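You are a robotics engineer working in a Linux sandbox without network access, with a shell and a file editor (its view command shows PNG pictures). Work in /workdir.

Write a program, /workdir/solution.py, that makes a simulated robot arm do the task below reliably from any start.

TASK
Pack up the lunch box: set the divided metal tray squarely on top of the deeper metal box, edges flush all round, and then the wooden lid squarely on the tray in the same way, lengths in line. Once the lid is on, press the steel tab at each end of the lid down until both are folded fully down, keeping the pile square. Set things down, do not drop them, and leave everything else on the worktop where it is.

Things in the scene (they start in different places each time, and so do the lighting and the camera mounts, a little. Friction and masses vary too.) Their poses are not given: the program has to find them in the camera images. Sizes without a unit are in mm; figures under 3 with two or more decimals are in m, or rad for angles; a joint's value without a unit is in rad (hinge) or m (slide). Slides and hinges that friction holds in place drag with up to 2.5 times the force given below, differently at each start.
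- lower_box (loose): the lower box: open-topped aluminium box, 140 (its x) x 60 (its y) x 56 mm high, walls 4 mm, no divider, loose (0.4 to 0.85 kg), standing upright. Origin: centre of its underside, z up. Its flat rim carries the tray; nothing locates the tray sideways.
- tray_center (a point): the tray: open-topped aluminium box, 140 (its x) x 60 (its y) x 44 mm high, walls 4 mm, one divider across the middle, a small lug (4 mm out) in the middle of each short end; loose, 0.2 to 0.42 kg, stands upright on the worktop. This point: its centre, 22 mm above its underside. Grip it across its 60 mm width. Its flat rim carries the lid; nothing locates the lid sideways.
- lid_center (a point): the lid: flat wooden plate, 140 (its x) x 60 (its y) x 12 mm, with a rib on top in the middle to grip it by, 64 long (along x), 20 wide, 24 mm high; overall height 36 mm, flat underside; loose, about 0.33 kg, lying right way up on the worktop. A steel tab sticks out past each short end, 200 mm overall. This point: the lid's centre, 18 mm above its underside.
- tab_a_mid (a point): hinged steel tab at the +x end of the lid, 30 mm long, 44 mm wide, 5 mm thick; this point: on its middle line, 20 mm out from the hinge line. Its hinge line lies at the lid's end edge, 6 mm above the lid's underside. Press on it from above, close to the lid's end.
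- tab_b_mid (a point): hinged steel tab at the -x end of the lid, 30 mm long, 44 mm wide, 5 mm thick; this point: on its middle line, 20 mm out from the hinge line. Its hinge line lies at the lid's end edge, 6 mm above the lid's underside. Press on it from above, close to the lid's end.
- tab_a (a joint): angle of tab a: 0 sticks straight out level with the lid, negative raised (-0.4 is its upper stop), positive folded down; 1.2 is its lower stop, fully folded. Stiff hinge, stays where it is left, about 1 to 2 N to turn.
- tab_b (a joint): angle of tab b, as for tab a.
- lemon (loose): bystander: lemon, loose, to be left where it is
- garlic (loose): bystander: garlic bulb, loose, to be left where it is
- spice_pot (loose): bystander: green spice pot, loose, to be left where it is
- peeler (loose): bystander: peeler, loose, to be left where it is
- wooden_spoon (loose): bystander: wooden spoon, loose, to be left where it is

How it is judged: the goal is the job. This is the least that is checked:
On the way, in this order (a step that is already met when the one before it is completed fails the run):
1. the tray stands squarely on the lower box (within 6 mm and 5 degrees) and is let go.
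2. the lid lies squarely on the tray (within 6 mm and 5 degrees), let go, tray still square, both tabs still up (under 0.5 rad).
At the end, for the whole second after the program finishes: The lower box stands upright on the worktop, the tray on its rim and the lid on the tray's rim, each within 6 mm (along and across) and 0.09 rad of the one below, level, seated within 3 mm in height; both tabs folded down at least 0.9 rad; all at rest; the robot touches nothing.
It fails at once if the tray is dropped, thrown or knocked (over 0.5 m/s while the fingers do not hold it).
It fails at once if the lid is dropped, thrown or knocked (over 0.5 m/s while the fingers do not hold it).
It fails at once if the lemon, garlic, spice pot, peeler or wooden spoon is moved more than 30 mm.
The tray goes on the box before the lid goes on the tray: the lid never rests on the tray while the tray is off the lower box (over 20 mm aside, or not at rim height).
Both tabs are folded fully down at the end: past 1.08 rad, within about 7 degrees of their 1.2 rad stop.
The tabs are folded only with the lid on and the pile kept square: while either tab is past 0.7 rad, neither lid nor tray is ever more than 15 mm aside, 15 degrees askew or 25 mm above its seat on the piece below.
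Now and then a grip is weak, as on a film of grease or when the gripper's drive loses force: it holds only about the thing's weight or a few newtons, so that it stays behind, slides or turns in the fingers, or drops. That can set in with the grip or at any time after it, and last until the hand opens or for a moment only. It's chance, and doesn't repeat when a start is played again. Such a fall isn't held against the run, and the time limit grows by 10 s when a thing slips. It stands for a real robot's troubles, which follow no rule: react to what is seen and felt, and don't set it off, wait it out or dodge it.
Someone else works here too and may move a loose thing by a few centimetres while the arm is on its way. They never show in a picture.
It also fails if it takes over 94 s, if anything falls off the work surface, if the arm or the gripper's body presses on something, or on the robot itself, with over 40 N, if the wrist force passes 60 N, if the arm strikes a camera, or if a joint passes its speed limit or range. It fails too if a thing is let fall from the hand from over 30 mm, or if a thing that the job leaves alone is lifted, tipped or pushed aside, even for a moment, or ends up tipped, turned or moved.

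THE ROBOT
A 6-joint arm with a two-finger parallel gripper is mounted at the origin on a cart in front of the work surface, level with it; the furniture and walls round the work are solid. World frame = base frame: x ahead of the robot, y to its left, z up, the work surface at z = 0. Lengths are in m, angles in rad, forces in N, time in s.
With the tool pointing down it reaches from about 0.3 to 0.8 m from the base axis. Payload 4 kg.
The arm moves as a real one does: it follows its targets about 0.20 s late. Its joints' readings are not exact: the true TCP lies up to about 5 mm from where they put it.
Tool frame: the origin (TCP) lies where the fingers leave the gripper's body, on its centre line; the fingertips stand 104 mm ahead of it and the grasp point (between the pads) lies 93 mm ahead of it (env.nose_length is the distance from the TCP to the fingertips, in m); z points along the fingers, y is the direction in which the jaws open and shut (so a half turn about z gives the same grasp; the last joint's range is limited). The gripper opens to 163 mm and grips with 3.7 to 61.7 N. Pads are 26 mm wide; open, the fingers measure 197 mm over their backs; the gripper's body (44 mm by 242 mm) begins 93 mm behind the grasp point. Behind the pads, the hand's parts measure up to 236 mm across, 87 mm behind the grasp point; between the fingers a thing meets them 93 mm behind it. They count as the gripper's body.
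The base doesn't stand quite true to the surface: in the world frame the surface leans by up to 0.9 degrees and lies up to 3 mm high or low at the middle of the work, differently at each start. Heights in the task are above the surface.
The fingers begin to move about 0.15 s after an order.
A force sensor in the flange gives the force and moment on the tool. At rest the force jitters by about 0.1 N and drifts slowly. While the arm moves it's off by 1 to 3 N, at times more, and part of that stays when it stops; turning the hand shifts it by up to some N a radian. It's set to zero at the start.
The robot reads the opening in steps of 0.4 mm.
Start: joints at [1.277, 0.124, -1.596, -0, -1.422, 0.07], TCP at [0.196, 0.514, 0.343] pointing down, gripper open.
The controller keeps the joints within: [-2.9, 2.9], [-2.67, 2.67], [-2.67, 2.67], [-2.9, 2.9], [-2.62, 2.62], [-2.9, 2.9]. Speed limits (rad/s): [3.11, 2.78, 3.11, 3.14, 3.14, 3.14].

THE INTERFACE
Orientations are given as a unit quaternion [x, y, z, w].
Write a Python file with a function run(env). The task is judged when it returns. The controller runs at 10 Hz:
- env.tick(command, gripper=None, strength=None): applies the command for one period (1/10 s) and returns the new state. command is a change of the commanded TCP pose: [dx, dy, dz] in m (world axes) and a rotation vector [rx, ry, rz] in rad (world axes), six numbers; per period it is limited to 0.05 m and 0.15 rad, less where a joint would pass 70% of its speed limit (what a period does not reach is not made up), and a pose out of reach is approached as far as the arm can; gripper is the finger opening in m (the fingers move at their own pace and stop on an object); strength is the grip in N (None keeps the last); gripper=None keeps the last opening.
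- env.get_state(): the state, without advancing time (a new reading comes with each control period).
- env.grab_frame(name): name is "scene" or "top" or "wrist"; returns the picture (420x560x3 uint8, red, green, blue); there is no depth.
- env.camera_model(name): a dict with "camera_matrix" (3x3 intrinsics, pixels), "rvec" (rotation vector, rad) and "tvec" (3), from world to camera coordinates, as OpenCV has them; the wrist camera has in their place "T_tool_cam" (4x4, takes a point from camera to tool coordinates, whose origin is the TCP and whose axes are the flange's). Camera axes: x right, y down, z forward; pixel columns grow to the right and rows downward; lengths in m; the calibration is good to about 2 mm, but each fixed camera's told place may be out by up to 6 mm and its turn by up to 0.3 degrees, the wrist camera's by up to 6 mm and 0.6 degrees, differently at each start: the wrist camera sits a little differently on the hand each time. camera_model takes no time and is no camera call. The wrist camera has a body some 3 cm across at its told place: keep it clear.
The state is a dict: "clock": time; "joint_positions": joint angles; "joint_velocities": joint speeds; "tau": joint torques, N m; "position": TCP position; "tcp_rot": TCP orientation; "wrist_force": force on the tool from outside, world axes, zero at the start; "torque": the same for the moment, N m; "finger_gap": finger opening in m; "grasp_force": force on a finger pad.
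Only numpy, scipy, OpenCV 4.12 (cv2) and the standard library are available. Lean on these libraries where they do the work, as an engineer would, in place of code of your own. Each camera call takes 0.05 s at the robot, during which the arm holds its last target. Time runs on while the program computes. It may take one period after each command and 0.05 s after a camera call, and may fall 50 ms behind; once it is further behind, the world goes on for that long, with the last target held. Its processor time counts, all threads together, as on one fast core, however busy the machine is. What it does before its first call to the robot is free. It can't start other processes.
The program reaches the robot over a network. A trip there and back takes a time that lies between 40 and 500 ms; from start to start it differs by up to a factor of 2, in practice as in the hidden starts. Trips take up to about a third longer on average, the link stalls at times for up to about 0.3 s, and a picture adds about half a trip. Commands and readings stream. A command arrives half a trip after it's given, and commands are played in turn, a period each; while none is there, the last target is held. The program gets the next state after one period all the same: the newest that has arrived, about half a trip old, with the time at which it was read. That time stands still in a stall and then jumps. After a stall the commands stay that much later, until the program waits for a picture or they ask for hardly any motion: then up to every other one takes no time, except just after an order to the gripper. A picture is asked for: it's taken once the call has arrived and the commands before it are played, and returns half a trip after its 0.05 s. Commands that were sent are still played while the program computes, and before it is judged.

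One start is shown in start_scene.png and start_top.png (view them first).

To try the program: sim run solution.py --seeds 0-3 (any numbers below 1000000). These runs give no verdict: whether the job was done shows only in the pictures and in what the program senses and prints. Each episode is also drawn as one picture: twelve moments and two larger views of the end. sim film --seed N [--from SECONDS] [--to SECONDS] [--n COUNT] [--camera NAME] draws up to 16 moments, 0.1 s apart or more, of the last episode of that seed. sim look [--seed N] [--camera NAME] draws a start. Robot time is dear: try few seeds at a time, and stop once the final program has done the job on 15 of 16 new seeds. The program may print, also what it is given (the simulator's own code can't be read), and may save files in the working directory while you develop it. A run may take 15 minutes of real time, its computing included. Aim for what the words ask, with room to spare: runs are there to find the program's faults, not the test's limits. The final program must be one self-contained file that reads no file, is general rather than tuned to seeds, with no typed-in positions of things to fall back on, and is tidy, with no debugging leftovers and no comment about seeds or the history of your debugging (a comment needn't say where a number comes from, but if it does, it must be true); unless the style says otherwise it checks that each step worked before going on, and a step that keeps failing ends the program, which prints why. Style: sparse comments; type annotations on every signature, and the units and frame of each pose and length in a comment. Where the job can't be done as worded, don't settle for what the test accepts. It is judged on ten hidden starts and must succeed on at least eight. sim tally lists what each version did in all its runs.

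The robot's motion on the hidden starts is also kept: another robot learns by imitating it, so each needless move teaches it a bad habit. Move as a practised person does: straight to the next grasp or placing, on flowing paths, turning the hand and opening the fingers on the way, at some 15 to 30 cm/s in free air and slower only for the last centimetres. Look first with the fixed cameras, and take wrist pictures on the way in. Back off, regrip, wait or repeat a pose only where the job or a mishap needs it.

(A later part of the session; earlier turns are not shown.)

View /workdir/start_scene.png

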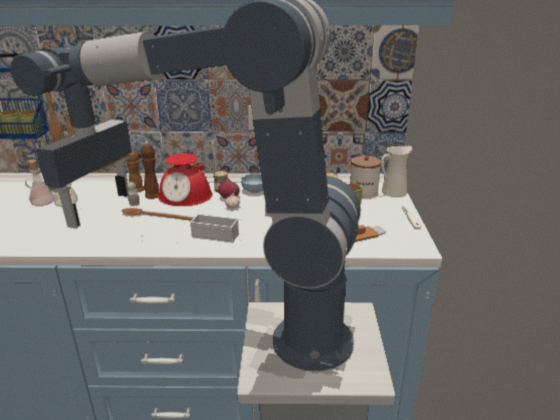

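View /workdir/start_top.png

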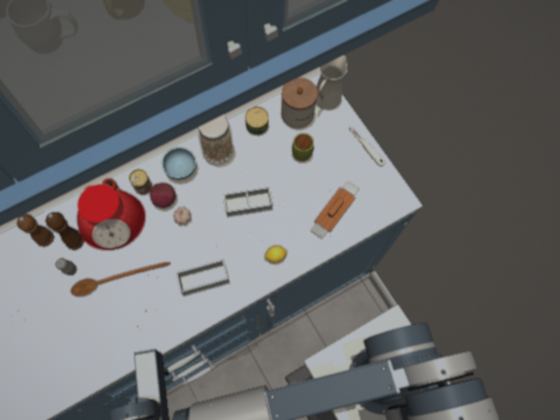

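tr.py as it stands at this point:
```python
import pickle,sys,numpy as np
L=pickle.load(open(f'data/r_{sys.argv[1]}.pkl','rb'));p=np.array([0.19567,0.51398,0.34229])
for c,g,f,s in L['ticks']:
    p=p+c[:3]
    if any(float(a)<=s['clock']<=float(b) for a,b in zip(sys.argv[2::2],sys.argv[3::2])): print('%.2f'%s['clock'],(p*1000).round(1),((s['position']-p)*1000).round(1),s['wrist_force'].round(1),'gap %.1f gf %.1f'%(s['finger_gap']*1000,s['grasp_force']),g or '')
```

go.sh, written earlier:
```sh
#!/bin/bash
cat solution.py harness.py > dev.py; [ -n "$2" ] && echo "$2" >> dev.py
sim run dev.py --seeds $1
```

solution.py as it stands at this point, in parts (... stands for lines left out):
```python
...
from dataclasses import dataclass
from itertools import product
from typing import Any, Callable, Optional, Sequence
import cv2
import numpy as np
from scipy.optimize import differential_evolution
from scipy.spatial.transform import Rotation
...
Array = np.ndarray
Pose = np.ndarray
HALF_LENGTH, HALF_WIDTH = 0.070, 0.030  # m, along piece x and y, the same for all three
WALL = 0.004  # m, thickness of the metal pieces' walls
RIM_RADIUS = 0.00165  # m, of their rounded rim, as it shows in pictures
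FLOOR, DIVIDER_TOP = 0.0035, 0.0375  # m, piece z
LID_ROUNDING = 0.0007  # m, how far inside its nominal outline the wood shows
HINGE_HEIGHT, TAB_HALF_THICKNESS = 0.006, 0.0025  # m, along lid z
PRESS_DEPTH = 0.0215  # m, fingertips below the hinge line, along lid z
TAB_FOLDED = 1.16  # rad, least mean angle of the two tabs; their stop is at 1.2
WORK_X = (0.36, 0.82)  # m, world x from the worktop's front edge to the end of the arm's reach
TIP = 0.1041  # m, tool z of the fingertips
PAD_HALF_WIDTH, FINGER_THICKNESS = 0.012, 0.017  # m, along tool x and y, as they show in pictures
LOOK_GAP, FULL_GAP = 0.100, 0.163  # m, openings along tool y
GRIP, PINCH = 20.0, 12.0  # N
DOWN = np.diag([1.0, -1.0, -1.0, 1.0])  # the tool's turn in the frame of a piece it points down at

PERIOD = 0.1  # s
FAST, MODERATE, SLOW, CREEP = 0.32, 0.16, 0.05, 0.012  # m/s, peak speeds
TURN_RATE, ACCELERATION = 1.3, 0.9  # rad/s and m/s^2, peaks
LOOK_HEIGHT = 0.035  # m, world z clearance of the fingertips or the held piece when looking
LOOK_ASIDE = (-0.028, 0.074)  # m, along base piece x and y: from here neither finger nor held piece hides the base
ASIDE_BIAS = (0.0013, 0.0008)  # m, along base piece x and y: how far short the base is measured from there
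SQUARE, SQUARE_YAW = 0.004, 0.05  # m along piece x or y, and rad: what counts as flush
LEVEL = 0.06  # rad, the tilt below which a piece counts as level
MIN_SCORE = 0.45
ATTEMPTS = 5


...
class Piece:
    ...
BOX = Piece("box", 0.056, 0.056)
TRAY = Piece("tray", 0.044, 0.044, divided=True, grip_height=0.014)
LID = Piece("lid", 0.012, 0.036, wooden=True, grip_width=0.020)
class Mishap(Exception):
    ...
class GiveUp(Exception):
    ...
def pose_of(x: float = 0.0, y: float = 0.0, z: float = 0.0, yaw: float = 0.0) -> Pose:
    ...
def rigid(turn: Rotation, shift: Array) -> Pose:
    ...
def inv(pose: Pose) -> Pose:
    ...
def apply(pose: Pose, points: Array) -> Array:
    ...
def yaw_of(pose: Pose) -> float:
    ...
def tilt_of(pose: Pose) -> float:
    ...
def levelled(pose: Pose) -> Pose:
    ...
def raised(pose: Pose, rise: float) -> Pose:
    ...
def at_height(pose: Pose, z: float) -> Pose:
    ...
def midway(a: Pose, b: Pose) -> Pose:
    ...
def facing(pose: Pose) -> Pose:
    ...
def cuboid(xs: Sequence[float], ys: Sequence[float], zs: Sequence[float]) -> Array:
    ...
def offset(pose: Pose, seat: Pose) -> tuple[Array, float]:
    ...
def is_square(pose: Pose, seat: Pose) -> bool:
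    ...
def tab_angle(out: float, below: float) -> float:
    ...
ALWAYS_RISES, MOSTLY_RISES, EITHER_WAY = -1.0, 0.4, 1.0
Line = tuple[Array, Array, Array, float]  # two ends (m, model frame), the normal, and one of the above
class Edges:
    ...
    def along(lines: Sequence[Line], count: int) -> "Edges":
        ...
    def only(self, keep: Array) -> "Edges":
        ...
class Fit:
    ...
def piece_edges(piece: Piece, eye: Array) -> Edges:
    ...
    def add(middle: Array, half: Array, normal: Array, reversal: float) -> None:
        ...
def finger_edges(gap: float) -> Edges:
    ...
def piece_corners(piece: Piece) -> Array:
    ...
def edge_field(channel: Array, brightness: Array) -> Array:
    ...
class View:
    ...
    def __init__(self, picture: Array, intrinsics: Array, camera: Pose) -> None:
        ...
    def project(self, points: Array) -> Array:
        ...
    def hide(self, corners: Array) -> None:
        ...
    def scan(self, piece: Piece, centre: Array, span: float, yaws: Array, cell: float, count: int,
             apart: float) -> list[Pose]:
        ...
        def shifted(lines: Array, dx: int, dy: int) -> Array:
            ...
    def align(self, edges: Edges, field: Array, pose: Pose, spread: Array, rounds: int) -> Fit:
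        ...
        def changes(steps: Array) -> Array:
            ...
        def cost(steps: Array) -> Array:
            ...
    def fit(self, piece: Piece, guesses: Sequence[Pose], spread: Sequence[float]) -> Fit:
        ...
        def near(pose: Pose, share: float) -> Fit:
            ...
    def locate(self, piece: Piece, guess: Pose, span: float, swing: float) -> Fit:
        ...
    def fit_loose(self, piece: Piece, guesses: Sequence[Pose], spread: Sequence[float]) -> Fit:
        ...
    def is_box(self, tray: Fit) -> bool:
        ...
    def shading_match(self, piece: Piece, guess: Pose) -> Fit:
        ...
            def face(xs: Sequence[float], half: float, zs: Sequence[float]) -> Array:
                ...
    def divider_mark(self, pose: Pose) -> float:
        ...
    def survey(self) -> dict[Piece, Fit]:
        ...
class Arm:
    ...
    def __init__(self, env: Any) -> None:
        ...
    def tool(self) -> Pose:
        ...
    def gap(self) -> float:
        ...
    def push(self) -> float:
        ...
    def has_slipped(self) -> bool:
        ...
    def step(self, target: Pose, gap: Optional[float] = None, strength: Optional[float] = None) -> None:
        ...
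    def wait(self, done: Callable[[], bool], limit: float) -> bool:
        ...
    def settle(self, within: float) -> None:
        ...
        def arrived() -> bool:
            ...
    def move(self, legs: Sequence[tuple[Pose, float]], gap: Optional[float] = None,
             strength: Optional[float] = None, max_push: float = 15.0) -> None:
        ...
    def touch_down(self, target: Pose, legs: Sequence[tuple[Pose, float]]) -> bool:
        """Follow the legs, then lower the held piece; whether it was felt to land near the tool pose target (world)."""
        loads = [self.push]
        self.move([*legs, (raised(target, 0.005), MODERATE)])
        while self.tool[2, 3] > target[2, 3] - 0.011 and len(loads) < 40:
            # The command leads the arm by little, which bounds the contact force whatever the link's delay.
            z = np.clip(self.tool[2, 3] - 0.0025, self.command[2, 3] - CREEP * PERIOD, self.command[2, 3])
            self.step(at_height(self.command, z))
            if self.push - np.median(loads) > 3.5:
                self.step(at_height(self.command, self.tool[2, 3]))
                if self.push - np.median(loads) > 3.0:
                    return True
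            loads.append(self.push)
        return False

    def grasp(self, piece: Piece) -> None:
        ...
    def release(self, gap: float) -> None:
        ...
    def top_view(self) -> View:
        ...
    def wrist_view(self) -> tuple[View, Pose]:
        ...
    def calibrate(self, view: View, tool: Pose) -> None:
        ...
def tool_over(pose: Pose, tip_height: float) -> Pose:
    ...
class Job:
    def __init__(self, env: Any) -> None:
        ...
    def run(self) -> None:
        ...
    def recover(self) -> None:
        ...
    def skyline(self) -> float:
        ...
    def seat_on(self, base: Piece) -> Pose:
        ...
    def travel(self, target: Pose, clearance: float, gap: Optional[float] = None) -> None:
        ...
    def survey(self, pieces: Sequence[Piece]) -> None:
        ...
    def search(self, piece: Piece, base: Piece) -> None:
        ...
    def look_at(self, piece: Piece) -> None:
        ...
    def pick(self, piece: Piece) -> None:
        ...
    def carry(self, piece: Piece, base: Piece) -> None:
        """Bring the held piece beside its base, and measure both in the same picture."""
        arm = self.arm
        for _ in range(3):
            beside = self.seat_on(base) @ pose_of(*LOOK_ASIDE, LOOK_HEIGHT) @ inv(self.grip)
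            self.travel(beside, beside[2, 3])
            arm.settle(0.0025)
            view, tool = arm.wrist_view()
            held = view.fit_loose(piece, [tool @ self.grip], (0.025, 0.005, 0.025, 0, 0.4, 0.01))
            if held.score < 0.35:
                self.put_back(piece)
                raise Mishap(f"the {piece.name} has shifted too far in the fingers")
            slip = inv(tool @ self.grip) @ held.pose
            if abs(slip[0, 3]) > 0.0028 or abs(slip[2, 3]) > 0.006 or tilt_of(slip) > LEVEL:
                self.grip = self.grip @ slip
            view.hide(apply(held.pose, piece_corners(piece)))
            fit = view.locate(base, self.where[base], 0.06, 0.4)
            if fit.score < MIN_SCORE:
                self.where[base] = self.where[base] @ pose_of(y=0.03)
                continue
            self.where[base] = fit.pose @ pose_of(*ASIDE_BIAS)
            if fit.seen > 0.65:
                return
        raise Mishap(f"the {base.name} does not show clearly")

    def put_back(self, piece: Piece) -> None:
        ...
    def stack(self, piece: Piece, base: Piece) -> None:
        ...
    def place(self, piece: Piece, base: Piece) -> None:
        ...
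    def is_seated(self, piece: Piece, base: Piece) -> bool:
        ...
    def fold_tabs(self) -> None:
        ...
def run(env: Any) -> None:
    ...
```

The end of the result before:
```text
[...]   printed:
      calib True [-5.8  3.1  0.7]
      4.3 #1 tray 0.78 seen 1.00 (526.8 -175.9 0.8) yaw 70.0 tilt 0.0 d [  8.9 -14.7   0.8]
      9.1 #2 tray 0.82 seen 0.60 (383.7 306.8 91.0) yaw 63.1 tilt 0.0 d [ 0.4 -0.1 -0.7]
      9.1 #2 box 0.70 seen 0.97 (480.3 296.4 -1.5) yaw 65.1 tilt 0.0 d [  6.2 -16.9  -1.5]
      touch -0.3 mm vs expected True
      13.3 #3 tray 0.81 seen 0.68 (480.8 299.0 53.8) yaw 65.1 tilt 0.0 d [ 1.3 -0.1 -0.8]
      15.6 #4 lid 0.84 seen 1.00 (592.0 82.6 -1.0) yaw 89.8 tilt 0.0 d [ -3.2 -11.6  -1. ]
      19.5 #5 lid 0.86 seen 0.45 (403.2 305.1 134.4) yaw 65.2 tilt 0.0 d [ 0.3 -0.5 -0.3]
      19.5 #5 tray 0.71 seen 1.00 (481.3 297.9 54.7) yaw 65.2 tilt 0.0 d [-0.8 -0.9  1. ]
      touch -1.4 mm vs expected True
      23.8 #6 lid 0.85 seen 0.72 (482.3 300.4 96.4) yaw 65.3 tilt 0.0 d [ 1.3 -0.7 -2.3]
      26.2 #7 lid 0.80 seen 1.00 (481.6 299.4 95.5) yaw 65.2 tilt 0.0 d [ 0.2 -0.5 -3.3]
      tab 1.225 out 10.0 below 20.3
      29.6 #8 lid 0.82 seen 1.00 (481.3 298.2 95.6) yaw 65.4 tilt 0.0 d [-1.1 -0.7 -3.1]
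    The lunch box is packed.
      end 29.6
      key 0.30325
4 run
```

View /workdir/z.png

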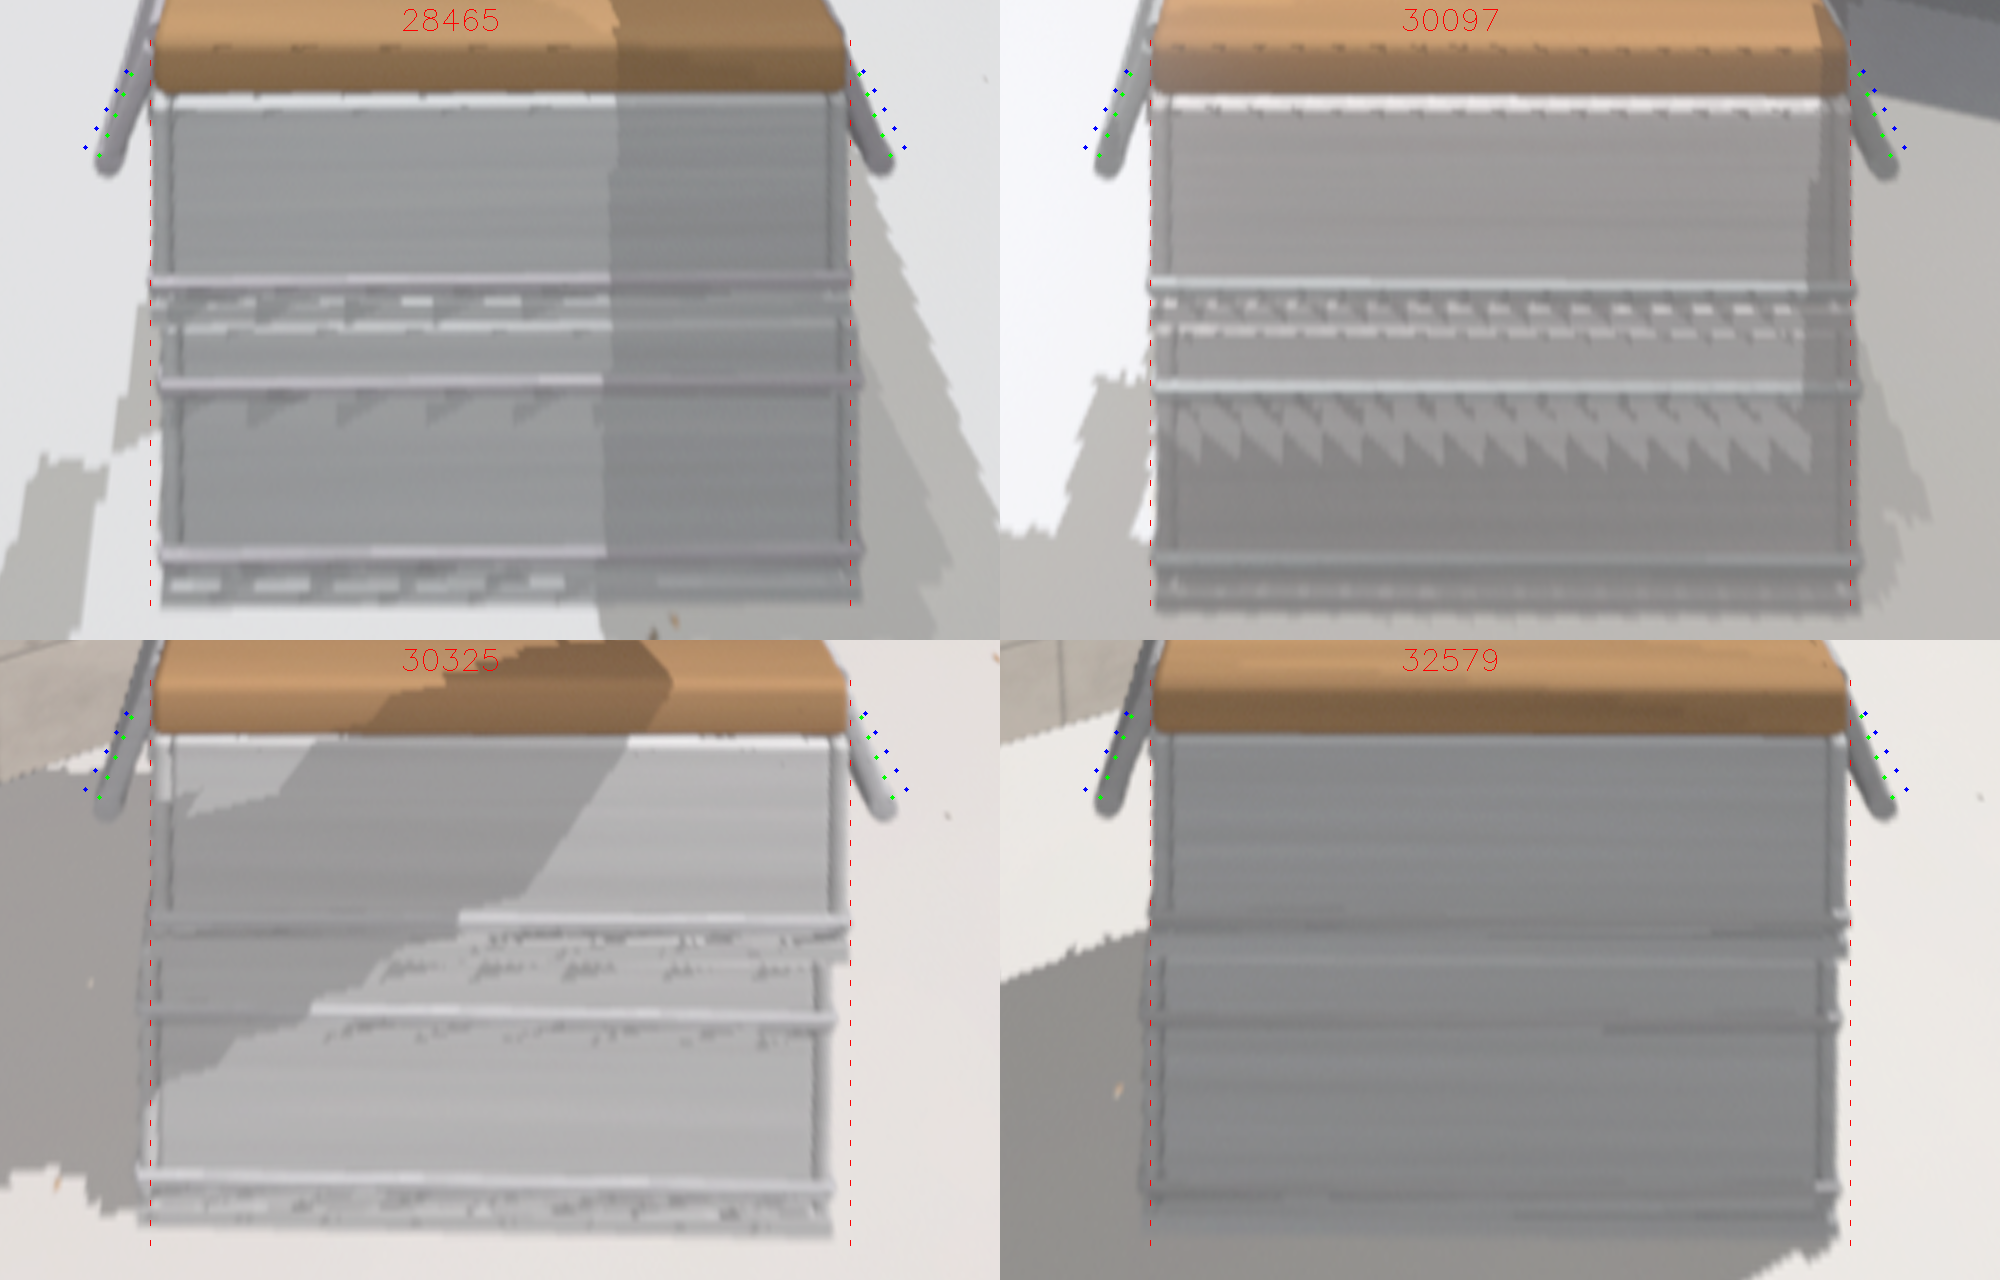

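```bash
cd /workdir; cat > insp2.py <<'E'
from solution import *
import pickle,glob,sys
rows=[]
for f in sorted(glob.glob(sys.argv[1]+'/r_*')):
    L=pickle.load(open(f,'rb')); out=[]
    for i,n,lid,sc,cam,K in L['fits'][-2:]:
        im=L['frames'][i][1]; sg=np.sign(apply(inv(lid),cam[:3,3])[1]); c=.0002
        W=K@inv(cam)[:3]@lid@np.array([[c,0,-.1],[0,0,sg*.03],[0,-c*1.5,.02],[0,0,1]])
        o=cv2.warpPerspective((255*(im[...,::-1]/220).clip(0,1)**.6).astype('u1'),W,(1000,450),flags=cv2.WARP_INVERSE_MAP|cv2.INTER_CUBIC)
        for x in (150,850):
            for y in range(40,620,20): cv2.line(o,(x,y),(x,y+5),(0,0,255))
        cv2.putText(o,f[-9:-4],(400,30),0,1,(0,0,255)); out.append(o)
    rows.append(np.hstack(out))
cv2.imwrite('z.png',np.vstack(rows))
E
python3 insp2.py data; python3 tr.py 0.32579 20.2 22.9 24.9 29
```

View /workdir/z.png

```text
20.23 [488.5 287.  238.6] [-21.8   0.9  10.4] [ 0.5  0.1 -4.3] gap 20.1 gf 20.0 
20.32 [488.9 287.  232.1] [-11.3   0.7  13.9] [ 0.9 -1.1 -2.8] gap 20.1 gf 20.0 
20.43 [488.9 287.  229. ] [-4.3  0.4 12.1] [ 0.3 -0.6 -2.7] gap 20.1 gf 20.0 
20.52 [488.9 287.  229. ] [-1.6  0.   6.4] [-0.6 -0.9 -4.5] gap 20.1 gf 20.0 
20.62 [488.9 287.  229. ] [-0.3  0.3  3.5] [-0.3 -0.2 -3.8] gap 20.1 gf 20.0 
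20.73 [488.9 287.  229. ] [0.3 0.6 2.7] [ 0.1 -0.3 -3.4] gap 20.1 gf 20.0 
20.82 [488.9 287.  229. ] [0.6 0.7 2.5] [-0.6 -0.4 -2.9] gap 20.1 gf 20.0 
20.93 [488.9 287.  229. ] [0.7 0.6 2.1] [-0.3  0.  -2.9] gap 20.1 gf 20.0 
21.02 [488.9 287.  228.7] [0.4 0.4 1.8] [ 0.3  0.8 -3. ] gap 20.1 gf 20.0 
21.12 [488.9 287.  227.9] [0.2 0.2 1.9] [ 0.   0.2 -3.2] gap 20.1 gf 20.0 
21.23 [488.9 287.  227.3] [0.2 0.1 2. ] [-0.7 -0.1 -3. ] gap 20.1 gf 20.0 
21.32 [488.9 287.  226.8] [0.1 0.1 1.9] [ 0.1  0.2 -3.2] gap 20.1 gf 20.0 
21.43 [488.9 287.  226.2] [0.1 0.  1.8] [ 0.3  0.1 -3.4] gap 20.1 gf 20.0 
21.52 [488.9 287.  225.5] [ 0.1 -0.   1.9] [-0.1 -0.2 -3. ] gap 20.1 gf 20.0 
21.62 [488.9 287.  224.9] [ 0.1 -0.   1.9] [ 0.2 -0.4 -3. ] gap 20.1 gf 20.0 
21.73 [488.9 287.  224.3] [ 0.1 -0.   1.9] [ 0.  -0.5 -2.7] gap 20.1 gf 20.0 
21.82 [488.9 287.  223.7] [ 0.  -0.   1.8] [ 0.4 -0.9 -3.1] gap 20.1 gf 20.0 
21.93 [488.9 287.  223. ] [ 0.  -0.   1.9] [ 0.4 -0.9 -3. ] gap 20.1 gf 20.0 
22.02 [488.9 287.  222.4] [ 0.1 -0.   1.9] [ 0.2 -1.5 -2.9] gap 20.1 gf 20.0 
22.12 [488.9 287.  221.8] [ 0.1 -0.   1.9] [ 0.6 -0.4 -2.8] gap 20.1 gf 20.0 
22.23 [488.9 287.  221.2] [ 0.  -0.   1.9] [ 0.5 -0.1 -2.9] gap 20.1 gf 20.0 
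22.32 [488.9 287.  220.6] [0.1 0.  2.2] [-1.3 -1.2  6. ] gap 20.1 gf 20.0 
22.43 [488.9 287.  222.7] [ 0.3  0.1 -0. ] [-1.5 -2.   6. ] gap 20.1 gf 20.0 
22.52 [488.9 287.  222.7] [ 0.4  0.2 -0.1] [-2.  -1.4  6.5] gap 20.1 gf 20.0 0.163
22.62 [488.9 287.  222.7] [ 0.4  0.2 -0.1] [-2.  -1.4  6.3] gap 20.1 gf 20.0 
22.73 [488.9 287.  222.7] [ 0.3  0.2 -0.2] [-0.4 -0.9 -0. ] gap 29.2 gf 0.0 
22.82 [488.9 287.  222.7] [ 0.3  0.2 -0.2] [ 0.3 -0.6  0.3] gap 47.8 gf 0.0 
24.98 [489.8 287.2 250.6] [-0.2  0.2  1.6] [-2.  -0.6 -0.5] gap 163.0 gf 0.0 
25.07 [489.8 287.2 250.6] [-0.2  0.2  1.7] [-1.7 -0.8 -0.6] gap 163.0 gf 0.0 
25.18 [489.8 287.2 250.6] [-0.1  0.2  1.7] [-1.6 -1.  -1.4] gap 163.0 gf 0.0 
25.27 [489.8 287.2 250.6] [-0.1  0.2  1.7] [-2.2 -1.1 -1.1] gap 163.0 gf 0.0 
25.52 [489.7 287.1 246.8] [0.1 0.2 5.4] [-2.4 -1.2  0.1] gap 163.0 gf 0.0 
25.62 [489.6 286.8 238.3] [ 0.2  0.4 13.2] [-2.3 -1.2 -0. ] gap 163.0 gf 0.0 
25.72 [489.5 286.6 228.2] [ 0.8  1.  21.8] [-2.2 -1.4  0.2] gap 163.0 gf 0.0 
25.82 [489.4 286.4 220.2] [ 1.8  1.8 24.4] [-1.5 -0.5  0.5] gap 163.0 gf 0.0 
25.92 [489.4 286.4 216.1] [ 0.8  0.9 18.4] [-0.6 -1.6 -0.4] gap 163.0 gf 0.0 
26.02 [489.4 286.4 211.5] [-0.2  0.1 13.3] [-1.8 -1.3 -0. ] gap 163.0 gf 0.0 
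26.12 [489.4 286.4 206.6] [-0.3 -0.1 12. ] [-2.7 -3.2  1.5] gap 163.0 gf 0.6 
26.22 [489.4 286.4 201.7] [ 0.1  0.1 12.9] [-3.  -1.2  3.3] gap 163.0 gf 1.6 
26.32 [489.4 286.4 197.2] [ 0.4  0.3 13.3] [-4.1 -2.3  5.9] gap 163.0 gf 3.0 
26.42 [489.4 286.4 193.5] [ 0.7  0.4 12.4] [-2.1 -0.1  7.1] gap 163.0 gf 2.6 
26.52 [489.4 286.4 191. ] [ 0.8  0.5 10.3] [-1.7 -1.1  5.4] gap 163.0 gf 2.2 
26.62 [489.4 286.4 190.1] [0.6 0.4 7. ] [-1.9 -1.8  5.4] gap 163.0 gf 2.0 
26.72 [489.4 286.4 190.1] [0.4 0.2 3.7] [-1.8 -1.7  4.2] gap 163.0 gf 1.7 
26.82 [489.4 286.4 190.1] [0.2 0.1 1.7] [-2.  -1.1  4.8] gap 163.0 gf 1.6 
26.92 [489.4 286.4 190.1] [0.1 0.  0.9] [-2.1 -1.2  4.4] gap 163.0 gf 1.5 0.14
27.02 [489.4 286.4 190.1] [0.1 0.  0.7] [-2.4 -1.3  4.3] gap 163.0 gf 1.5 
27.12 [489.4 286.4 190.1] [ 0.1 -0.   0.5] [-2.8 -1.1  5.6] gap 160.3 gf 12.2 
27.22 [489.4 286.4 190.1] [0.1 0.  0.5] [-2.8 -1.1  5.4] gap 160.3 gf 12.2 0.163
27.32 [489.4 286.4 190.1] [0.1 0.  0.5] [-2.7 -1.3  5.6] gap 160.3 gf 12.2 
27.42 [489.4 286.4 190.1] [ 0.  -0.1  0.3] [-2.5 -1.1  0.4] gap 162.6 gf 0.0 
27.52 [489.4 286.4 190.6] [-0.2 -0.2 -0.6] [-1.9 -1.2  0.3] gap 163.0 gf 0.0 
27.62 [489.4 286.4 192. ] [-0.2 -0.2 -2.1] [-1.9 -1.3  0.5] gap 163.0 gf 0.0 
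27.72 [489.4 286.4 194. ] [-0.2 -0.2 -4.1] [-1.8 -1.3  0.6] gap 163.0 gf 0.0 
27.82 [489.4 286.4 196.2] [-0.2 -0.2 -6.3] [-1.5 -1.3  0.4] gap 163.0 gf 0.0 
27.92 [489.4 286.4 201.2] [ -0.8  -0.6 -11. ] [-1.6 -0.5 -0.7] gap 163.0 gf 0.3 
28.02 [489.4 286.4 211.4] [ -1.5  -1.1 -19.1] [-1.2 -0.7 -0.7] gap 163.0 gf 0.0 
28.12 [489.4 286.4 224.4] [ -1.2  -0.9 -26.7] [-1.9 -1.1 -0.5] gap 163.0 gf 0.0 
28.22 [489.4 286.4 237.6] [ -0.6  -0.5 -30.9] [-1.7 -1.9 -0.7] gap 163.0 gf 0.0 
28.32 [489.4 286.4 249.5] [ -0.1  -0.1 -30.9] [-1.9 -1.4 -0.1] gap 163.0 gf 0.0 
28.42 [489.4 286.4 258.2] [  0.2   0.1 -26.5] [-1.8 -1.1 -0.3] gap 163.0 gf 0.0 
28.52 [489.4 286.4 261.6] [  0.4   0.2 -17.7] [-1.1 -1.  -0.1] gap 163.0 gf 0.0 
28.62 [489.4 286.4 261.6] [ 0.5  0.3 -8.1] [-1.4 -1.  -0.1] gap 163.0 gf 0.0 
28.72 [489.4 286.4 261.6] [ 0.5  0.3 -2.6] [-0.8 -1.6 -0.3] gap 163.0 gf 0.0 
28.97 [489.4 286.4 265.3] [-0.2 -0.2 -4.4] [-1.8 -0.7 -0.3] gap 163.0 gf 0.0
```

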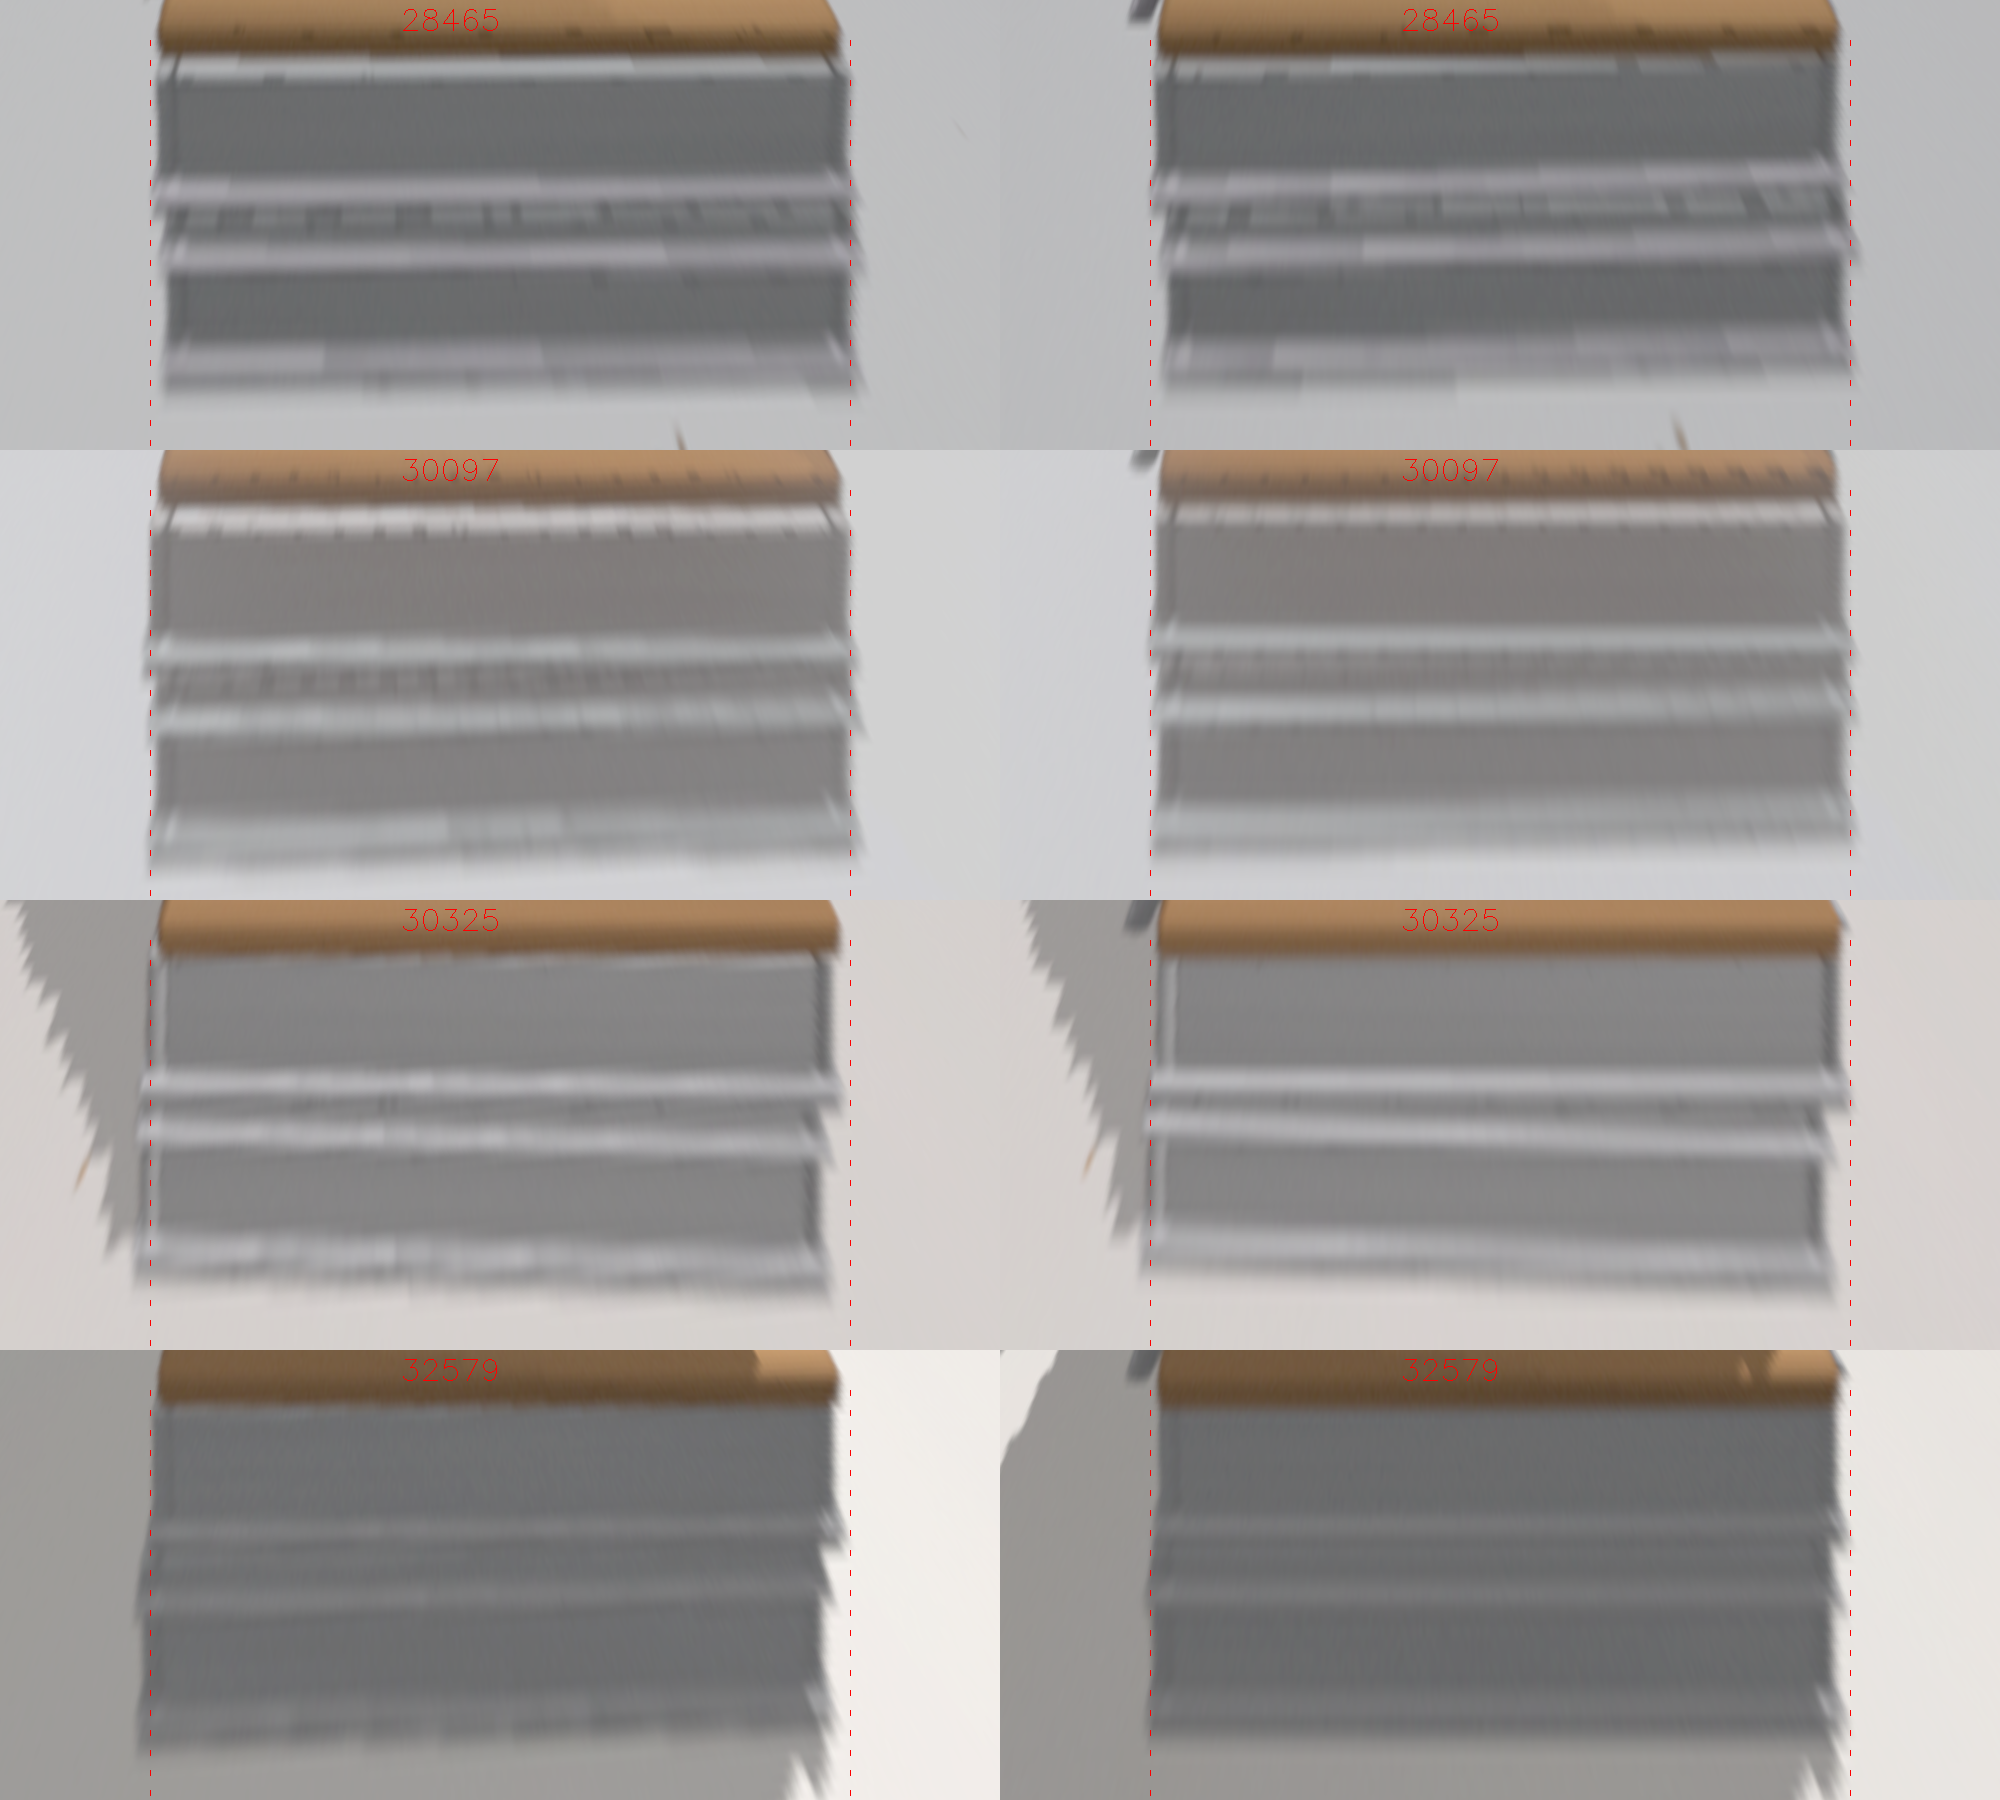

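```bash
cd /workdir; python3 - <<'E'
s=open('solution.py').read()
def rep(a,b,n=1):
    global s
    assert s.count(a)>=1,a
    s=s.replace(a,b)
rep("ASIDE_BIAS = (0.0013, 0.0008)  # m, along base piece x and y: how far short the base is measured from there","ASIDE_SHORT, ASIDE_OUT = 0.0010, 0.0014  # m, its bias from there: against piece x, and away from the world's z axis")
rep("            self.where[base] = fit.pose @ pose_of(*ASIDE_BIAS)\n","""            outward = fit.pose[:2, 3] / np.linalg.norm(fit.pose[:2, 3])
            self.where[base] = pose_of(*-ASIDE_OUT * outward) @ fit.pose @ pose_of(ASIDE_SHORT)
""")
rep("self.tool[2, 3] - 0.0025, self","self.tool[2, 3] - 0.0035, self")
rep("(raised(target, 0.005), MODERATE)","(raised(target, 0.004), MODERATE)")
open('solution.py','w').write(s)
E
mkdir -p old4; mv data/r_* old4/; ./go.sh 11,12 "DROPS=[('tray',14),('lid',12)]" 2>&1 | grep -v drawn;  ./go.sh 13,14 "DROPS=[('tray',23),('lid',26)]" 2>&1 | grep -v drawn
```

```text
seed 11: ran (49.42 s, 4.77 s of it while the program computed)
  peaks (forces smoothed over 0.04 s; joint_speed as a share of its limit): {'wrist_N': 32.89, 'joint_speed': 0.58}
  printed:
      calib True [-5.9  3.1  0.6]
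      4.3 #1 tray 0.78 seen 1.00 (526.8 -175.8 0.8) yaw 70.1 tilt 0.0 d [  9.  -14.7   0.8]
      inject drop 7.1167 [ 0.49894394 -0.0788784   0.21234575]
    At 7.7 s, trying to set the tray on the box: the tray slipped out of the fingers.
      9.6 #2 tray 0.79 seen 0.57 (496.1 20.9 -0.1) yaw 74.0 tilt 1.0 d [-0.   0.  -0.1]
      11.1 #3 tray 0.80 seen 1.00 (496.0 21.8 -0.5) yaw 73.8 tilt 0.0 d [ 0.8  0.3 -0.3]
      14.9 #4 tray 0.84 seen 0.60 (384.5 306.6 91.5) yaw 63.0 tilt 0.0 d [ 0.1 -0.1 -0.7]
      14.9 #4 box 0.71 seen 0.97 (480.4 296.5 -1.6) yaw 65.1 tilt 0.0 d [  6.3 -16.9  -1.6]
      touch -0.2 mm vs expected True
      18.2 #5 tray 0.81 seen 0.68 (480.4 297.6 53.4) yaw 65.2 tilt 0.0 d [ 1.1 -0.3 -0.9]
      20.5 #6 lid 0.85 seen 1.00 (592.0 82.8 -1.1) yaw 89.8 tilt 0.0 d [ -3.1 -11.6  -1.1]
      inject drop 22.975 [0.55814632 0.12508651 0.24937437]
    At 23.6 s, trying to set the lid on the tray: the lid slipped out of the fingers.
      25.2 #7 lid 0.55 seen 0.91 (508.8 202.3 5.3) yaw 33.4 tilt 11.6 d [0.  0.1 0.1]
      27.2 #8 lid 0.38 seen 1.00 (507.9 201.4 -12.8) yaw 32.3 tilt 0.0 d [ -2.3  -3.7 -17.6]
    At 27.2 s, trying to set the lid on the tray: the lid is not where it was last seen.
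      28.6 #9 lid 0.64 seen 1.00 (509.4 199.7 25.2) yaw 32.1 tilt 46.1 d [0.6 0.1 9.7]
      30.4 #10 lid 0.84 seen 1.00 (507.2 202.4 19.9) yaw 32.3 tilt 51.7 d [-0.6  6.2 -1.3]
    At 31.0 s, trying to set the lid on the tray: the hand met something on its way.
      32.4 #11 lid 0.41 seen 1.00 (512.7 193.0 22.1) yaw -7.2 tilt 17.7 d [-0.   0.  -0.1]
      32.4 #11 lid 0.40 seen 1.00 (512.0 184.5 -16.6) yaw -7.5 tilt 19.2 d [-0. -0. -0.]
      32.4 #11 lid 0.45 seen 1.00 (513.8 196.9 48.2) yaw -4.2 tilt 35.9 d [ 0.2 -6.5 -6. ]
      36.1 #12 lid 0.39 seen 1.00 (508.1 197.8 0.0) yaw -1.3 tilt 0.0 d [2.1 1.8 0. ]
      39.3 #13 lid 0.31 seen 1.00 (512.3 192.6 12.7) yaw 178.3 tilt 0.0 d [-4.3  5.  12.7]
    At 39.3 s, trying to set the lid on the tray: the lid is not where it was last seen.
      40.5 #14 lid 0.45 seen 1.00 (514.7 187.5 -25.0) yaw -179.7 tilt 24.5 d [ 0.4  2.8 -4.7]
      40.5 #14 lid 0.42 seen 1.00 (511.8 196.0 24.0) yaw -177.3 tilt 19.4 d [ 0.  -0.  -0.1]
      40.5 #14 lid 0.45 seen 1.00 (511.0 198.0 43.8) yaw -179.9 tilt 33.5 d [ 0.5  7.3 -8. ]
      42.2 #15 lid 0.47 seen 1.00 (511.5 194.5 37.9) yaw -178.4 tilt 41.3 d [ 0.   6.1 -3.1]
    At 47.7 s, trying to set the lid on the tray: the fingers closed to 0 mm on the lid.
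    Stopped: could not set the lid on the tray in 5 tries; at the last, the fingers closed to 0 mm on the lid.
      end 48.0583
      key 0.30325
seed 12: stopped at 25.91 s: the arm or the gripper's body pressed on something with over 40 N (25.91 s, 3.88 s of it while the program computed)
  peaks (forces smoothed over 0.04 s; joint_speed as a share of its limit): {'wrist_N': 45.66, 'joint_speed': 0.2}
  printed:
      calib True [ 1.   0.4 -6.1]
      3.7 #1 tray 0.70 seen 1.00 (605.3 41.8 5.8) yaw 69.0 tilt 0.0 d [-5.6 -1.4  5.8]
      inject drop 6.5 [ 0.52038261 -0.06832734  0.21542323]
    At 7.1 s, trying to set the tray on the box: the tray slipped out of the fingers.
      8.3 #2 tray 0.54 seen 0.81 (519.8 -161.7 15.0) yaw 72.4 tilt 2.9 d [-0.  0.  0.]
      is_box
      8.3 #2 tray 0.53 seen 0.82 (519.5 -160.2 16.9) yaw 72.5 tilt 4.3 d [-0.1  0.  -0.1]
      10.4 #3 tray 0.49 seen 1.00 (523.6 -160.8 7.0) yaw 72.3 tilt 0.0 d [ 0.3 -4.7 -9.6]
      13.6 #4 tray 0.42 seen 0.60 (445.5 -163.0 91.0) yaw 74.9 tilt 0.1 d [-1.  -0.6 -0.9]
      13.6 #4 box 0.17 seen 0.49 (524.4 -95.8 7.5) yaw 74.0 tilt 0.0 d [57.4 14.   7.5]
      14.8 #5 tray 0.42 seen 0.60 (416.8 -155.6 91.5) yaw 74.9 tilt 0.1 d [-1.  -0.5 -0.8]
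      14.8 #5 box 0.19 seen 0.52 (499.4 -93.7 -7.2) yaw 74.4 tilt 0.0 d [52.9  8.6 -7.2]
      15.9 #6 tray 0.41 seen 0.60 (387.5 -147.8 91.1) yaw 74.9 tilt 0.1 d [-1.  -0.5 -1.2]
      15.9 #6 box 0.18 seen 0.57 (470.3 -86.8 -10.4) yaw 74.4 tilt 0.0 d [ 51.9   8.5 -10.4]
    At 15.9 s, trying to set the tray on the box: the box does not show clearly.
      17.0 #7 tray 0.42 seen 0.60 (359.0 -139.9 92.9) yaw 74.7 tilt 0.1 d [-0.9 -1.   0.7]
      17.0 #7 box 0.17 seen 0.87 (450.7 -181.3 -15.0) yaw 79.0 tilt 0.0 d [-44.4 -27.3 -15. ]
      18.2 #8 tray 0.42 seen 0.60 (329.6 -132.1 91.3) yaw 74.9 tilt 0.1 d [-1.  -0.5 -1. ]
      18.2 #8 box 0.45 seen 0.59 (394.1 -149.0 2.1) yaw 79.5 tilt 0.0 d [-28.    5.9   2.1]
      19.3 #9 tray 0.42 seen 0.60 (314.6 -161.3 92.6) yaw 79.3 tilt 0.0 d [-1.1 -0.8  0. ]
      19.3 #9 box 0.35 seen 0.82 (391.4 -148.8 7.4) yaw 79.4 tilt 0.0 d [-1.5  1.3  5.3]
    At 19.3 s, trying to set the tray on the box: the box does not show clearly.
      20.4 #10 tray 0.42 seen 0.60 (287.1 -157.1 94.0) yaw 79.5 tilt 0.1 d [-1.  -0.6 -0.5]
      20.4 #10 box 0.37 seen 1.00 (395.9 -152.3 -4.0) yaw 79.4 tilt 0.0 d [ -4.1 -33.8  -6.1]
      21.6 #11 tray 0.41 seen 0.60 (257.5 -151.5 93.4) yaw 79.5 tilt 0.1 d [-1.  -0.6 -0.9]
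      21.6 #11 box 0.32 seen 0.86 (390.6 -149.2 7.6) yaw 79.4 tilt 0.0 d [ -2.1 -58.    5.6]
      22.7 #12 tray 0.41 seen 0.60 (228.0 -146.0 93.3) yaw 79.5 tilt 0.1 d [-1.  -0.5 -1. ]
      22.7 #12 box 0.32 seen 0.70 (312.3 -103.6 3.4) yaw 88.9 tilt 0.0 d [28.5 -2.7  1.4]
    At 22.7 s, trying to set the tray on the box: the box does not show clearly.
      23.9 #13 tray 0.41 seen 0.60 (198.5 -140.4 93.2) yaw 79.5 tilt 0.1 d [-1.  -0.5 -1. ]
      23.9 #13 box 0.31 seen 0.72 (293.3 -102.1 14.1) yaw 89.0 tilt 0.0 d [ 26.5 -13.7  12. ]
      25.1 #14 tray 0.41 seen 0.60 (169.0 -134.9 93.3) yaw 79.5 tilt 0.1 d [-1.  -0.6 -0.9]
      25.1 #14 box 0.58 seen 0.44 (216.6 -68.9 -6.8) yaw 88.9 tilt 0.0 d [45.  37.8 -8.9]
2 run
seed 13: ran (30.81 s, 4.66 s of it while the program computed)
  peaks (forces smoothed over 0.04 s; joint_speed as a share of its limit): {'wrist_N': 10.68, 'joint_speed': 0.24}; upsets: ['tray was moved 32 mm at 2.1 s']
  printed:
      calib True [-0.9  4.3 -4.1]
      3.6 #1 tray 0.62 seen 0.80 (569.5 57.3 2.2) yaw 63.4 tilt 0.0 d [-36.2   4.2   2.2]
      7.4 #2 tray 0.70 seen 0.60 (452.8 -161.9 91.9) yaw 78.1 tilt 0.1 d [-0.9  0.1 -0.9]
      7.4 #2 box 0.73 seen 0.68 (525.1 -155.1 1.2) yaw 76.7 tilt 0.0 d [-6.2  4.1  1.2]
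      inject drop 7.4083 [ 0.4528674  -0.16040926  0.21207095]
    At 8.3 s, trying to set the tray on the box: the tray slipped out of the fingers.
      10.1 #3 tray 0.63 seen 1.00 (453.5 -157.6 1.8) yaw 77.1 tilt 0.0 d [-0.2 -0.1 -0.4]
      12.2 #4 tray 0.67 seen 1.00 (453.5 -157.1 3.6) yaw 77.2 tilt 0.0 d [0.5 0.  1.8]
    At 13.6 s, trying to set the tray on the box: the fingers closed to 64 mm on the tray.
      15.3 #5 tray 0.63 seen 1.00 (452.7 -156.2 3.0) yaw 76.9 tilt 0.8 d [ 0. -0.  0.]
      17.2 #6 tray 0.67 seen 1.00 (452.3 -157.3 1.5) yaw 77.2 tilt 0.0 d [-1.1  0.1 -1.5]
    At 18.6 s, trying to set the tray on the box: the fingers closed to 64 mm on the tray.
      20.3 #7 tray 0.64 seen 1.00 (451.3 -156.4 2.2) yaw 76.7 tilt 1.3 d [0.  0.  0.1]
      22.2 #8 tray 0.67 seen 1.00 (451.4 -157.0 1.8) yaw 77.1 tilt 0.0 d [-0.6 -0.2 -0.3]
    At 23.8 s, trying to set the tray on the box: the fingers closed to 64 mm on the tray.
      25.7 #9 tray 0.63 seen 1.00 (451.0 -155.7 3.1) yaw 76.6 tilt 0.5 d [ 0. -0.  0.]
      27.7 #10 tray 0.67 seen 1.00 (450.5 -155.8 3.2) yaw 76.9 tilt 0.0 d [-0.2  0.5  0.1]
    At 29.1 s, trying to set the tray on the box: the fingers closed to 64 mm on the tray.
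    Stopped: could not set the tray on the box in 5 tries; at the last, the fingers closed to 64 mm on the tray.
      end 29.45
      key 0.31851
seed 14: ran (41.63 s, 5.71 s of it while the program computed)
  peaks (forces smoothed over 0.04 s; joint_speed as a share of its limit): {'wrist_N': 8.94, 'joint_speed': 0.32}
  printed:
      calib True [-3.4  2.2 -2.9]
      4.2 #1 tray 0.71 seen 0.93 (496.8 -178.0 3.7) yaw 99.8 tilt 0.0 d [-11.4   5.    3.7]
      7.7 #2 tray 0.71 seen 0.60 (561.1 20.7 89.7) yaw 107.9 tilt 0.0 d [-0.7 -0.1 -1.8]
      7.7 #2 box 0.73 seen 0.76 (625.0 58.9 3.7) yaw 107.5 tilt 0.0 d [-13.1   2.1   3.7]
      inject drop 8.25 [0.5644687  0.024249   0.21054977]
    At 8.8 s, trying to set the tray on the box: the tray slipped out of the fingers.
      10.4 #3 tray 0.51 seen 1.00 (626.9 59.5 13.8) yaw 107.9 tilt 2.0 d [-0. -0. -0.]
      is_box
      10.4 #3 tray 0.51 seen 1.00 (626.9 59.5 13.7) yaw 107.9 tilt 2.1 d [0. 0. 0.]
      is_box
      10.4 #3 tray 0.38 seen 1.00 (577.8 26.0 8.2) yaw 109.4 tilt 7.8 d [-0.  -0.1  0.2]
      14.9 #4 lid 0.68 seen 1.00 (518.1 299.2 0.0) yaw 67.9 tilt 0.0 d [ 0.1 -0.6  0. ]
      18.4 #5 tray 0.40 seen 0.74 (627.1 54.9 3.3) yaw 108.0 tilt 0.0 d [ -1.3 -52.5   3.3]
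    At 18.4 s, trying to set the tray on the box: the tray is not where it was last seen.
      19.5 #6 tray 0.48 seen 0.86 (622.8 61.6 12.8) yaw 107.8 tilt 3.3 d [0.  0.  0.1]
      is_box
      19.5 #6 tray 0.45 seen 0.88 (624.7 55.8 11.3) yaw 106.2 tilt 7.5 d [-0.  0.  0.]
      19.5 #6 tray 0.34 seen 1.00 (569.0 23.7 16.2) yaw 107.9 tilt 10.2 d [0.  0.  0.1]
      24.2 #7 lid 0.68 seen 1.00 (517.8 299.3 0.0) yaw 67.9 tilt 0.0 d [ 0.1 -0.3  0. ]
      27.7 #8 tray 0.43 seen 0.74 (626.9 56.9 11.6) yaw 107.8 tilt 0.0 d [  0.6 -52.9  11.6]
    At 27.7 s, trying to set the tray on the box: the tray is not where it was last seen.
      28.8 #9 tray 0.46 seen 0.88 (624.9 55.6 10.8) yaw 106.2 tilt 7.9 d [0. 0. 0.]
      30.9 #10 tray 0.42 seen 1.00 (628.4 52.1 4.1) yaw 108.7 tilt 7.6 d [-3.5 -2.8 -7. ]
    At 30.9 s, trying to set the tray on the box: the tray is not where it was last seen.
      32.3 #11 tray 0.48 seen 1.00 (627.1 60.2 15.3) yaw 107.8 tilt 1.9 d [-0.1  0.   0. ]
      is_box
      32.3 #11 tray 0.46 seen 1.00 (625.9 59.7 14.8) yaw 107.9 tilt 0.0 d [ 5.4 -0.3  8.6]
      is_box
      32.3 #11 tray 0.38 seen 0.98 (578.1 27.6 10.4) yaw 109.1 tilt 6.7 d [-0. -0.  0.]
      36.7 #12 lid 0.68 seen 1.00 (518.0 299.2 0.0) yaw 68.0 tilt 0.0 d [ 0.1 -0.5  0. ]
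      40.2 #13 tray 0.40 seen 0.74 (627.1 55.0 3.2) yaw 108.0 tilt 0.0 d [ -1.3 -52.5   3.2]
    At 40.2 s, trying to set the tray on the box: the tray is not where it was last seen.
    Stopped: could not set the tray on the box in 5 tries; at the last, the tray is not where it was last seen.
      end 40.2167
      key 0.31908
2 run
```

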